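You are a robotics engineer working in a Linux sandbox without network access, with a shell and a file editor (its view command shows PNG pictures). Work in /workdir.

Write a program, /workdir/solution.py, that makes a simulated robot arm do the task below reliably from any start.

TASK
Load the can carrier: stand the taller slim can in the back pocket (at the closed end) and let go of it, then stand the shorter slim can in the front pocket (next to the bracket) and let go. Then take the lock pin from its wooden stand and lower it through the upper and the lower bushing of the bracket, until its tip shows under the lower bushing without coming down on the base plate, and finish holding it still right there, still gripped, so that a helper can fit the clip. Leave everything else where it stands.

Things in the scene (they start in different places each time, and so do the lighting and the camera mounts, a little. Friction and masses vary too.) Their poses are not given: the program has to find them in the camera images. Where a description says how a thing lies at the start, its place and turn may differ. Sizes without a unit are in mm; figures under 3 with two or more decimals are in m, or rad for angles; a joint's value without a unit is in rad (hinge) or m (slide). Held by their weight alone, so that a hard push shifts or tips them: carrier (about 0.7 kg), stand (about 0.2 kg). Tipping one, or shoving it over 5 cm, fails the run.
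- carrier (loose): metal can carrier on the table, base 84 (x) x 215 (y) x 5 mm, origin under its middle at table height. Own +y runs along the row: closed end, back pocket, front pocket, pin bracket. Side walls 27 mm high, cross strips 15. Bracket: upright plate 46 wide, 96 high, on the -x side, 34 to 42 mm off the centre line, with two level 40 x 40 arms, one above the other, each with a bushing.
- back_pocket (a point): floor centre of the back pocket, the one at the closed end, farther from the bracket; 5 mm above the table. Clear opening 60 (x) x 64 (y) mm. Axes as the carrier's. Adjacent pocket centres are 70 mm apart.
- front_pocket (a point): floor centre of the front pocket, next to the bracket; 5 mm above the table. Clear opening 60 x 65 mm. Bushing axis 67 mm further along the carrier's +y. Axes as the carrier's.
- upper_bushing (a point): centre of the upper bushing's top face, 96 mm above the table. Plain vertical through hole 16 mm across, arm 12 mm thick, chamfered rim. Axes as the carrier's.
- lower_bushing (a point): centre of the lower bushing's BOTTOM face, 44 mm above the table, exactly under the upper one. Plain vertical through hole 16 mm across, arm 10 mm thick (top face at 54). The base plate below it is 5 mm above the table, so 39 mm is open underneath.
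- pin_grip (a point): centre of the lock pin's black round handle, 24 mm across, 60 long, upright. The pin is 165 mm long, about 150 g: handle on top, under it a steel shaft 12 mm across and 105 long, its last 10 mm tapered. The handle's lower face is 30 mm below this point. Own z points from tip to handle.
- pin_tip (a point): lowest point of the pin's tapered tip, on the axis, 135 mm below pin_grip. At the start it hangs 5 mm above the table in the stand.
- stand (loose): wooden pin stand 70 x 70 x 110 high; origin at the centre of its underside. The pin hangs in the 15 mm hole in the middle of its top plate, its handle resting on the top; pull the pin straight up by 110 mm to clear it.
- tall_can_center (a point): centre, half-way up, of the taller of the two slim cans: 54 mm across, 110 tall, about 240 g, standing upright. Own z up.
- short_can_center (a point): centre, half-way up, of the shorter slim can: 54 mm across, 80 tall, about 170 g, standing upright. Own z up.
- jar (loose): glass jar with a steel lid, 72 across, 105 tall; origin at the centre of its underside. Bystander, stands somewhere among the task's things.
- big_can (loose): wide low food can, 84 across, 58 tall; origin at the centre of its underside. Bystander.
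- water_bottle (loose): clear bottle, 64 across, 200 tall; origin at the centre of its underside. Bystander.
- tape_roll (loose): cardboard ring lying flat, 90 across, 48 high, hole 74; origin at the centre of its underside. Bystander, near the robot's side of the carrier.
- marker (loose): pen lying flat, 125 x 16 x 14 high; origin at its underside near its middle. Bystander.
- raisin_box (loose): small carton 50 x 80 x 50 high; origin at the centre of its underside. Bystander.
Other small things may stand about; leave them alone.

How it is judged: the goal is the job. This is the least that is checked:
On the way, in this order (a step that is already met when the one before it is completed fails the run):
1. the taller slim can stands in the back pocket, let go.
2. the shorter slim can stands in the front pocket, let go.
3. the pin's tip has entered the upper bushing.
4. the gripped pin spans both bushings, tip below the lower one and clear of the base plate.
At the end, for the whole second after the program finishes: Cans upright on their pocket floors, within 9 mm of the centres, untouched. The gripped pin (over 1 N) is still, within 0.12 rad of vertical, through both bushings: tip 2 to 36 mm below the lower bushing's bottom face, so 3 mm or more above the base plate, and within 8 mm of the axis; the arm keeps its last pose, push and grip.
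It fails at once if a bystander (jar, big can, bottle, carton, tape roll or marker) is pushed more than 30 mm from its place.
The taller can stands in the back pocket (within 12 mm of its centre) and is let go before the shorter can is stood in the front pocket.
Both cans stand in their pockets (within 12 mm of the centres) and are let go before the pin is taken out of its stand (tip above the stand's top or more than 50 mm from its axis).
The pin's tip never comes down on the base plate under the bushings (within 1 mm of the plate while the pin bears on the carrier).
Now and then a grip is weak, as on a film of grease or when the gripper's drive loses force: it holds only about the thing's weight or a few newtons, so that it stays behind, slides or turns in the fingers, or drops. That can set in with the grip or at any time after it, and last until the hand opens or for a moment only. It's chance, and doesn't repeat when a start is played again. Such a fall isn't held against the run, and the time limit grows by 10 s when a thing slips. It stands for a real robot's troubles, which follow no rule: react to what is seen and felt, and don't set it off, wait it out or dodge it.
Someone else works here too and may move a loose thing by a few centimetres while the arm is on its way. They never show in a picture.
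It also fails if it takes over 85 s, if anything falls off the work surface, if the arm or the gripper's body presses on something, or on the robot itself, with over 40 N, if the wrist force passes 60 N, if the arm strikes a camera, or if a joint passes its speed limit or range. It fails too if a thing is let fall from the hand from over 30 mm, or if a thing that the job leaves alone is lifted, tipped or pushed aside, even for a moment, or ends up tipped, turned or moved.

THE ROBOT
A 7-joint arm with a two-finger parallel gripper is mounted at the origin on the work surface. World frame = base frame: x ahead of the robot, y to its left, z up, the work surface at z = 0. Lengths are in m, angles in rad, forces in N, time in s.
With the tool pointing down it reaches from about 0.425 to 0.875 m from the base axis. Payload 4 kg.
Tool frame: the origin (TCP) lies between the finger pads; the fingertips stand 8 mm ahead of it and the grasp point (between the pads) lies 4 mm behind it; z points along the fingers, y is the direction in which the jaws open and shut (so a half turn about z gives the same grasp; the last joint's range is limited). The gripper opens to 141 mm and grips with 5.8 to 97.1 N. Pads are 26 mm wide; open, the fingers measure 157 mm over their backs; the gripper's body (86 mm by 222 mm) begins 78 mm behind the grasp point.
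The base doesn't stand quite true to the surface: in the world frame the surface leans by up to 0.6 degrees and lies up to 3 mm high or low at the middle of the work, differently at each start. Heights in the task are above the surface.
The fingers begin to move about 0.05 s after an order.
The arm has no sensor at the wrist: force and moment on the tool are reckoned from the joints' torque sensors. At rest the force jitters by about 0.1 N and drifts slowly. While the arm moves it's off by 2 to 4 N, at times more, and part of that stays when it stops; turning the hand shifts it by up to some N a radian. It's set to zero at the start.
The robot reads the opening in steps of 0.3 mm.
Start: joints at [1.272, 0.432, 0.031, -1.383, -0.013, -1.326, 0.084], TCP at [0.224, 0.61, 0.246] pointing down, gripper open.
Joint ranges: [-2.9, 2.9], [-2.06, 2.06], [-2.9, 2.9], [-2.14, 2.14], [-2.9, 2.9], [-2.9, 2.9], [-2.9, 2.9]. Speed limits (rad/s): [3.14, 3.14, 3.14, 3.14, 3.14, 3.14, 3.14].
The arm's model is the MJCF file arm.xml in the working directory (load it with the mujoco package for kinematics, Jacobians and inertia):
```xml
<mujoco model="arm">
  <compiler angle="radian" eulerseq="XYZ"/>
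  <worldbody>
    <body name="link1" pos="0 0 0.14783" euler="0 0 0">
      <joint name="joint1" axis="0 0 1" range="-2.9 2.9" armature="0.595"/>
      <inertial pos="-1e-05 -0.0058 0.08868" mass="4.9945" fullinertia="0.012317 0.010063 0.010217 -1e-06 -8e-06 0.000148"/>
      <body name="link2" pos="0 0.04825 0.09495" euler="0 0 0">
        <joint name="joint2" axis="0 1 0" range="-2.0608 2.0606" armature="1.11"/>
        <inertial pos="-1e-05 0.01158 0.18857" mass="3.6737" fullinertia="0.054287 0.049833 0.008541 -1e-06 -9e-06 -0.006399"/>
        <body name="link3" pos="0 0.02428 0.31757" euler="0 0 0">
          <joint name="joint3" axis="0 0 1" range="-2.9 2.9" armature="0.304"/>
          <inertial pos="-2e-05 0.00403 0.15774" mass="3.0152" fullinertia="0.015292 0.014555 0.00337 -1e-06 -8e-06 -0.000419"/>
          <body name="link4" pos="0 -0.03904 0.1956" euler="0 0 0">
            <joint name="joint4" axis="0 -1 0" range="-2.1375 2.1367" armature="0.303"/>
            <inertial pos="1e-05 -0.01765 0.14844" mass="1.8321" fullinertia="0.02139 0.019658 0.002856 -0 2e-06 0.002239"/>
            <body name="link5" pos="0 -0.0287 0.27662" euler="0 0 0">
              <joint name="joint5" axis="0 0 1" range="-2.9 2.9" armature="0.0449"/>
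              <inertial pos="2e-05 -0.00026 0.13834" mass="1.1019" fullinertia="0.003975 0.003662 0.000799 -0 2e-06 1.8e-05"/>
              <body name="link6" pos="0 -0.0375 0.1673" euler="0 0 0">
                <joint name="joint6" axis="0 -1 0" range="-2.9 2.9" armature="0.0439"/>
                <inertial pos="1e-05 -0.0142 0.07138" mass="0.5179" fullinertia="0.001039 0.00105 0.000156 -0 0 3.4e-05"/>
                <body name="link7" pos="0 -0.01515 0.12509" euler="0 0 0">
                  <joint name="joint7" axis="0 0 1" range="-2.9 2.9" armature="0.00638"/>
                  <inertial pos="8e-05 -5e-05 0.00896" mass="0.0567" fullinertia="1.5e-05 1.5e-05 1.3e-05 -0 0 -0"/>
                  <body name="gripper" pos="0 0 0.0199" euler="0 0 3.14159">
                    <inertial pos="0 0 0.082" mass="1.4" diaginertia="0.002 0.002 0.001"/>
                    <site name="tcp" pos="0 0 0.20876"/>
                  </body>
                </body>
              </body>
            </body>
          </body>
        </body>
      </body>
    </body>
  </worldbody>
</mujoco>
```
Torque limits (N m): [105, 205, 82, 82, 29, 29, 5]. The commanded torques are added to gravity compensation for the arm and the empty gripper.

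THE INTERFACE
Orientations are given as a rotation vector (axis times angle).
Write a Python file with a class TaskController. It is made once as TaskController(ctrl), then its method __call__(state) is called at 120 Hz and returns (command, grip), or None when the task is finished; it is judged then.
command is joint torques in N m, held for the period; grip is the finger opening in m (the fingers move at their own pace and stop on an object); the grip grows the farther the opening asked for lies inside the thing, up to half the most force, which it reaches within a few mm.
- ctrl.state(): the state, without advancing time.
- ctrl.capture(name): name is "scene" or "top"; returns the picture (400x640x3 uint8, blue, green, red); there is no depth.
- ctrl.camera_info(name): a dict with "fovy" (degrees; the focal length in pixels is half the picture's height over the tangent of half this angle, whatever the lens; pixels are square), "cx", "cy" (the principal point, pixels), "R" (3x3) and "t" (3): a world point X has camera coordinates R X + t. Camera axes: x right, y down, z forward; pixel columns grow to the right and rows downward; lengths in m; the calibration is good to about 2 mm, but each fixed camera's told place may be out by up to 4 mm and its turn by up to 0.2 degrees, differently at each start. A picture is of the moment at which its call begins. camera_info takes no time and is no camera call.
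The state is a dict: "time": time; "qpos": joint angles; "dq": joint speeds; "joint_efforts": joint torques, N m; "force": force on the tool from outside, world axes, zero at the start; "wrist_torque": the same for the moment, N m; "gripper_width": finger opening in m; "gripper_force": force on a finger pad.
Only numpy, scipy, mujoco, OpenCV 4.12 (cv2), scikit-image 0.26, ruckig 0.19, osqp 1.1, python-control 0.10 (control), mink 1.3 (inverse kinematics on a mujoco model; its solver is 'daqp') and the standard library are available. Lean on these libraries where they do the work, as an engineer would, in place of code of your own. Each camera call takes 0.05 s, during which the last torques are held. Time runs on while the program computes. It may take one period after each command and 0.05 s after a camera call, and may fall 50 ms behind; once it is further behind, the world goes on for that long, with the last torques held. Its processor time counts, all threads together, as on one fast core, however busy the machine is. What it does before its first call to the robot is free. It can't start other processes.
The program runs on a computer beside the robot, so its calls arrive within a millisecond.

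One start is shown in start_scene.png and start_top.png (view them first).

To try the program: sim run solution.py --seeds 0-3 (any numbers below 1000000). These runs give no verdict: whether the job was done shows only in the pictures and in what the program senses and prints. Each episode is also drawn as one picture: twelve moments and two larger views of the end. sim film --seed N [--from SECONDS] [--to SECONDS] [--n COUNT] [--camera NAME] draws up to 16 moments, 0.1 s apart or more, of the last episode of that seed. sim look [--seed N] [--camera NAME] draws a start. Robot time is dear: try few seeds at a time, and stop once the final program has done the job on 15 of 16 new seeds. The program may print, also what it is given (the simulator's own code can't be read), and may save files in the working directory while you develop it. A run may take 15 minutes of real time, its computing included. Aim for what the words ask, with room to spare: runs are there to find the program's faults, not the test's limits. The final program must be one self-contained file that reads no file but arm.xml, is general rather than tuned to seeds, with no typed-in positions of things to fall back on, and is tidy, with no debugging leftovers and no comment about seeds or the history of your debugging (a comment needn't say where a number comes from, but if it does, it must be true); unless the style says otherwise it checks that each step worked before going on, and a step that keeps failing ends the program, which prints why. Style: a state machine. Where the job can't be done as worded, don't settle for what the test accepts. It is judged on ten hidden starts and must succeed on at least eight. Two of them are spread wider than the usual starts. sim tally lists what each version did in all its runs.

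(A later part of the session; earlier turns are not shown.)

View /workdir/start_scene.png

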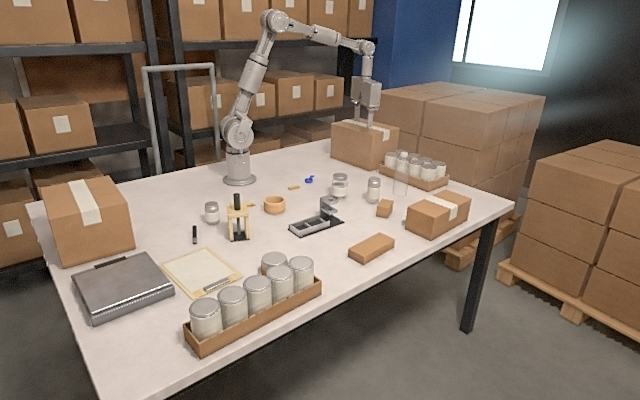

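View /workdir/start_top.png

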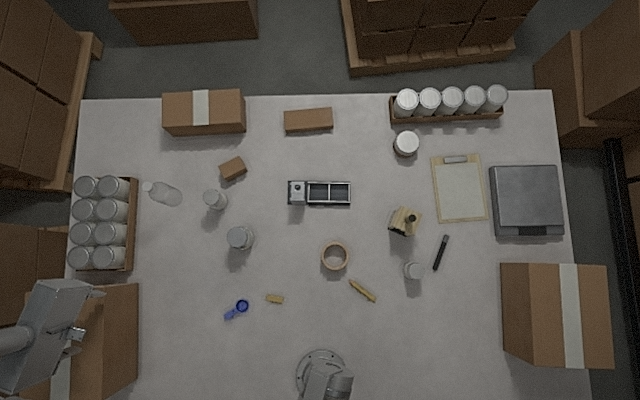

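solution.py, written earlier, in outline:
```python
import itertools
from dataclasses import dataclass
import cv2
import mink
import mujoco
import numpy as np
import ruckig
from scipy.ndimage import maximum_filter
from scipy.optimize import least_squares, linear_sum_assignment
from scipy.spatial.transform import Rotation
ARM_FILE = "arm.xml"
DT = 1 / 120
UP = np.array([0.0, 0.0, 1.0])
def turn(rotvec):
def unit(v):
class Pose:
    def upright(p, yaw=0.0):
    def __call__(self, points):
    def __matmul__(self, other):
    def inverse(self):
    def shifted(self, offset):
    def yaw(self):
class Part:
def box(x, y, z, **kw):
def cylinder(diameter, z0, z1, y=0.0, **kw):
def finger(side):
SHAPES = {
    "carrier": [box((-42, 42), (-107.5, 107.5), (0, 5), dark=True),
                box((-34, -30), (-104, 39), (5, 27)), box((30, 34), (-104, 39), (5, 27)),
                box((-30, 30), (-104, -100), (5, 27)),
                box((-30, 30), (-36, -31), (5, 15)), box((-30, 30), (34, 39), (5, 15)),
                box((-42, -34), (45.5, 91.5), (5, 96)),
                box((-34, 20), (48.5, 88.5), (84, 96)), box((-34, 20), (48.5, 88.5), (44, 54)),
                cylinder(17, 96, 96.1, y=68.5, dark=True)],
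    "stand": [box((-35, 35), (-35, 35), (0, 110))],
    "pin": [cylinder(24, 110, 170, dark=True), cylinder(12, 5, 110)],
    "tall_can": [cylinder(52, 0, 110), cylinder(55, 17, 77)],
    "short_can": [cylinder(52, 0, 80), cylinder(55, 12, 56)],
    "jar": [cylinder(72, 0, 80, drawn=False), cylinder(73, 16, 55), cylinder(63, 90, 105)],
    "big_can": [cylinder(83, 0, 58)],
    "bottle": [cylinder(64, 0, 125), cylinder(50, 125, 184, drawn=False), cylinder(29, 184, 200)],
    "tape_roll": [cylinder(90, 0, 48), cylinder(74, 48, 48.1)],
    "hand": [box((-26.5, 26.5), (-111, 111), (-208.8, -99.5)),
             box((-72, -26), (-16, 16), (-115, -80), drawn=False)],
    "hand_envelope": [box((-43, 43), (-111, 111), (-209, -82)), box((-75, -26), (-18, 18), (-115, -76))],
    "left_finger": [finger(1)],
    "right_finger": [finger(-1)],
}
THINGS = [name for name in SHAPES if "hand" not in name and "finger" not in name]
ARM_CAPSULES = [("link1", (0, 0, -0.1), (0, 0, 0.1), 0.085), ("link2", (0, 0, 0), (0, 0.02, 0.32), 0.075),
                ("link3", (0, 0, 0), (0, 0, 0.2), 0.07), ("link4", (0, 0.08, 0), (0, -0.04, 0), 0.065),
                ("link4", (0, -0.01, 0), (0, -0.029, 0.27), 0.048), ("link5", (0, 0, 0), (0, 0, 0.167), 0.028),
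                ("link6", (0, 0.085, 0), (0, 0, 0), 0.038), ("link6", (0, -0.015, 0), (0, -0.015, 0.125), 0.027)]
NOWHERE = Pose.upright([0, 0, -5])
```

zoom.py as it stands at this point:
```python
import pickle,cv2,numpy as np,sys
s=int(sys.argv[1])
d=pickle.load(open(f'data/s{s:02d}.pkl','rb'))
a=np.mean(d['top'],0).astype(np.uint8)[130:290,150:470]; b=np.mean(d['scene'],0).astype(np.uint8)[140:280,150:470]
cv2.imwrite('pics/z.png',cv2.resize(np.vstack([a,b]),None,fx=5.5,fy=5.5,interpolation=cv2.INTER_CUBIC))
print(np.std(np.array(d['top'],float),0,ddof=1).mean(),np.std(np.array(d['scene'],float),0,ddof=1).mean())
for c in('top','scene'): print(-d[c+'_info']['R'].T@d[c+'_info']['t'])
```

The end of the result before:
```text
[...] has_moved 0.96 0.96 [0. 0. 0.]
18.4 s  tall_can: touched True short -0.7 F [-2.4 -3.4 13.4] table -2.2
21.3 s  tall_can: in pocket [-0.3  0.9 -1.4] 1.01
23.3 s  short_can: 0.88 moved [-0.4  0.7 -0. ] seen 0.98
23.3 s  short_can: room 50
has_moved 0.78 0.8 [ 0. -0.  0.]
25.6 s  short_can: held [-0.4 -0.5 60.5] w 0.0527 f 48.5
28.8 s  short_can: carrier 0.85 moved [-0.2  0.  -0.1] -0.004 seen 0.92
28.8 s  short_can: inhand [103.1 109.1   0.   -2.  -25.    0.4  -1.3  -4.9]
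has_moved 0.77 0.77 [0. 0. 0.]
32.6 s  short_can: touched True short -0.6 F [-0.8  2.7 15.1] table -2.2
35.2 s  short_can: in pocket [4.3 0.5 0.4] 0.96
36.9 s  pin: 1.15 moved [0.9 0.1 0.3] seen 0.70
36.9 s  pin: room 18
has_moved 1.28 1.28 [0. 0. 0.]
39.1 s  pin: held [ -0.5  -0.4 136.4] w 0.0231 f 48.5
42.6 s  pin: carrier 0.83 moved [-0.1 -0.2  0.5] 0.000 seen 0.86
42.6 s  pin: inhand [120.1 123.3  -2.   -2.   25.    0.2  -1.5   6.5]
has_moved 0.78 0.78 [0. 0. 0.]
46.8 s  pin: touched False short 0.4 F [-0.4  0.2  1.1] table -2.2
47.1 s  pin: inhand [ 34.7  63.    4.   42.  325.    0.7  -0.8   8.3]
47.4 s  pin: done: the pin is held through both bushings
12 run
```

```bash
cd /workdir; cat > vw.py <<'E'
import pickle,cv2,numpy as np,sys
from solution import *
rows=[[],[],[]]
for s in map(int,sys.argv[1:]):
    d=pickle.load(open(f'data/r{s:02d}.pkl','rb'));c=Camera(d['info']['scene']);c.correct(d['err']['scene'])
    L=[l for l in d['looks'] if l[0]=='scene'];W=World()
    for r,l in zip(rows,(L[-4],L[-3],L[-1])):
        W.put_robot(l[2],l[3]);u=c.project(W.poses['hand']([0,0,.06]))
        r.append(cv2.resize(cv2.getRectSubPix(l[4],(44,70),tuple(np.round(u)+.5)),None,fx=7,fy=7,interpolation=2))
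cv2.imwrite('pics/z.png',np.vstack([np.hstack(r) for r in rows]))
E
python vw.py 4 7 8 9 11 15; sim tally
```

View /workdir/pics/z.png

```text
version 1, grab.py: 2 runs, on seeds 0-1; peak wrist force 2 N, highest fall 0 mm, largest shift of a thing to be left alone 0 mm
version 2, grab.py: 24 runs, on seeds 0-23; peak wrist force 3 N, highest fall 0 mm, largest shift of a thing to be left alone 0 mm
version 3, exp1.py: 1 runs, on seeds 3; peak wrist force 46 N, highest fall 0 mm, largest shift of a thing to be left alone 0 mm
version 4, exp1.py: 1 runs, on seeds 3; peak wrist force 46 N, highest fall 0 mm, largest shift of a thing to be left alone 0 mm
version 5, exp1.py: 1 runs, on seeds 3; peak wrist force 5 N, highest fall 0 mm, largest shift of a thing to be left alone 0 mm
version 6, exp1.py: 1 runs, on seeds 3; peak wrist force 10 N, highest fall 0 mm, largest shift of a thing to be left alone 0 mm
version 7, exp1.py: 6 runs, on seeds 0-5; peak wrist force 5 N, highest fall 0 mm, largest shift of a thing to be left alone 0 mm
version 8, exp2.py: 36 runs, on seeds 0-35; peak wrist force 6 N, highest fall 0 mm, largest shift of a thing to be left alone 0 mm
version 9, dev.py: 13 runs, on seeds 3-15; peak wrist force 19 N, highest fall 0 mm, largest shift of a thing to be left alone 2 mm
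The program as it stands hasn't run.
```

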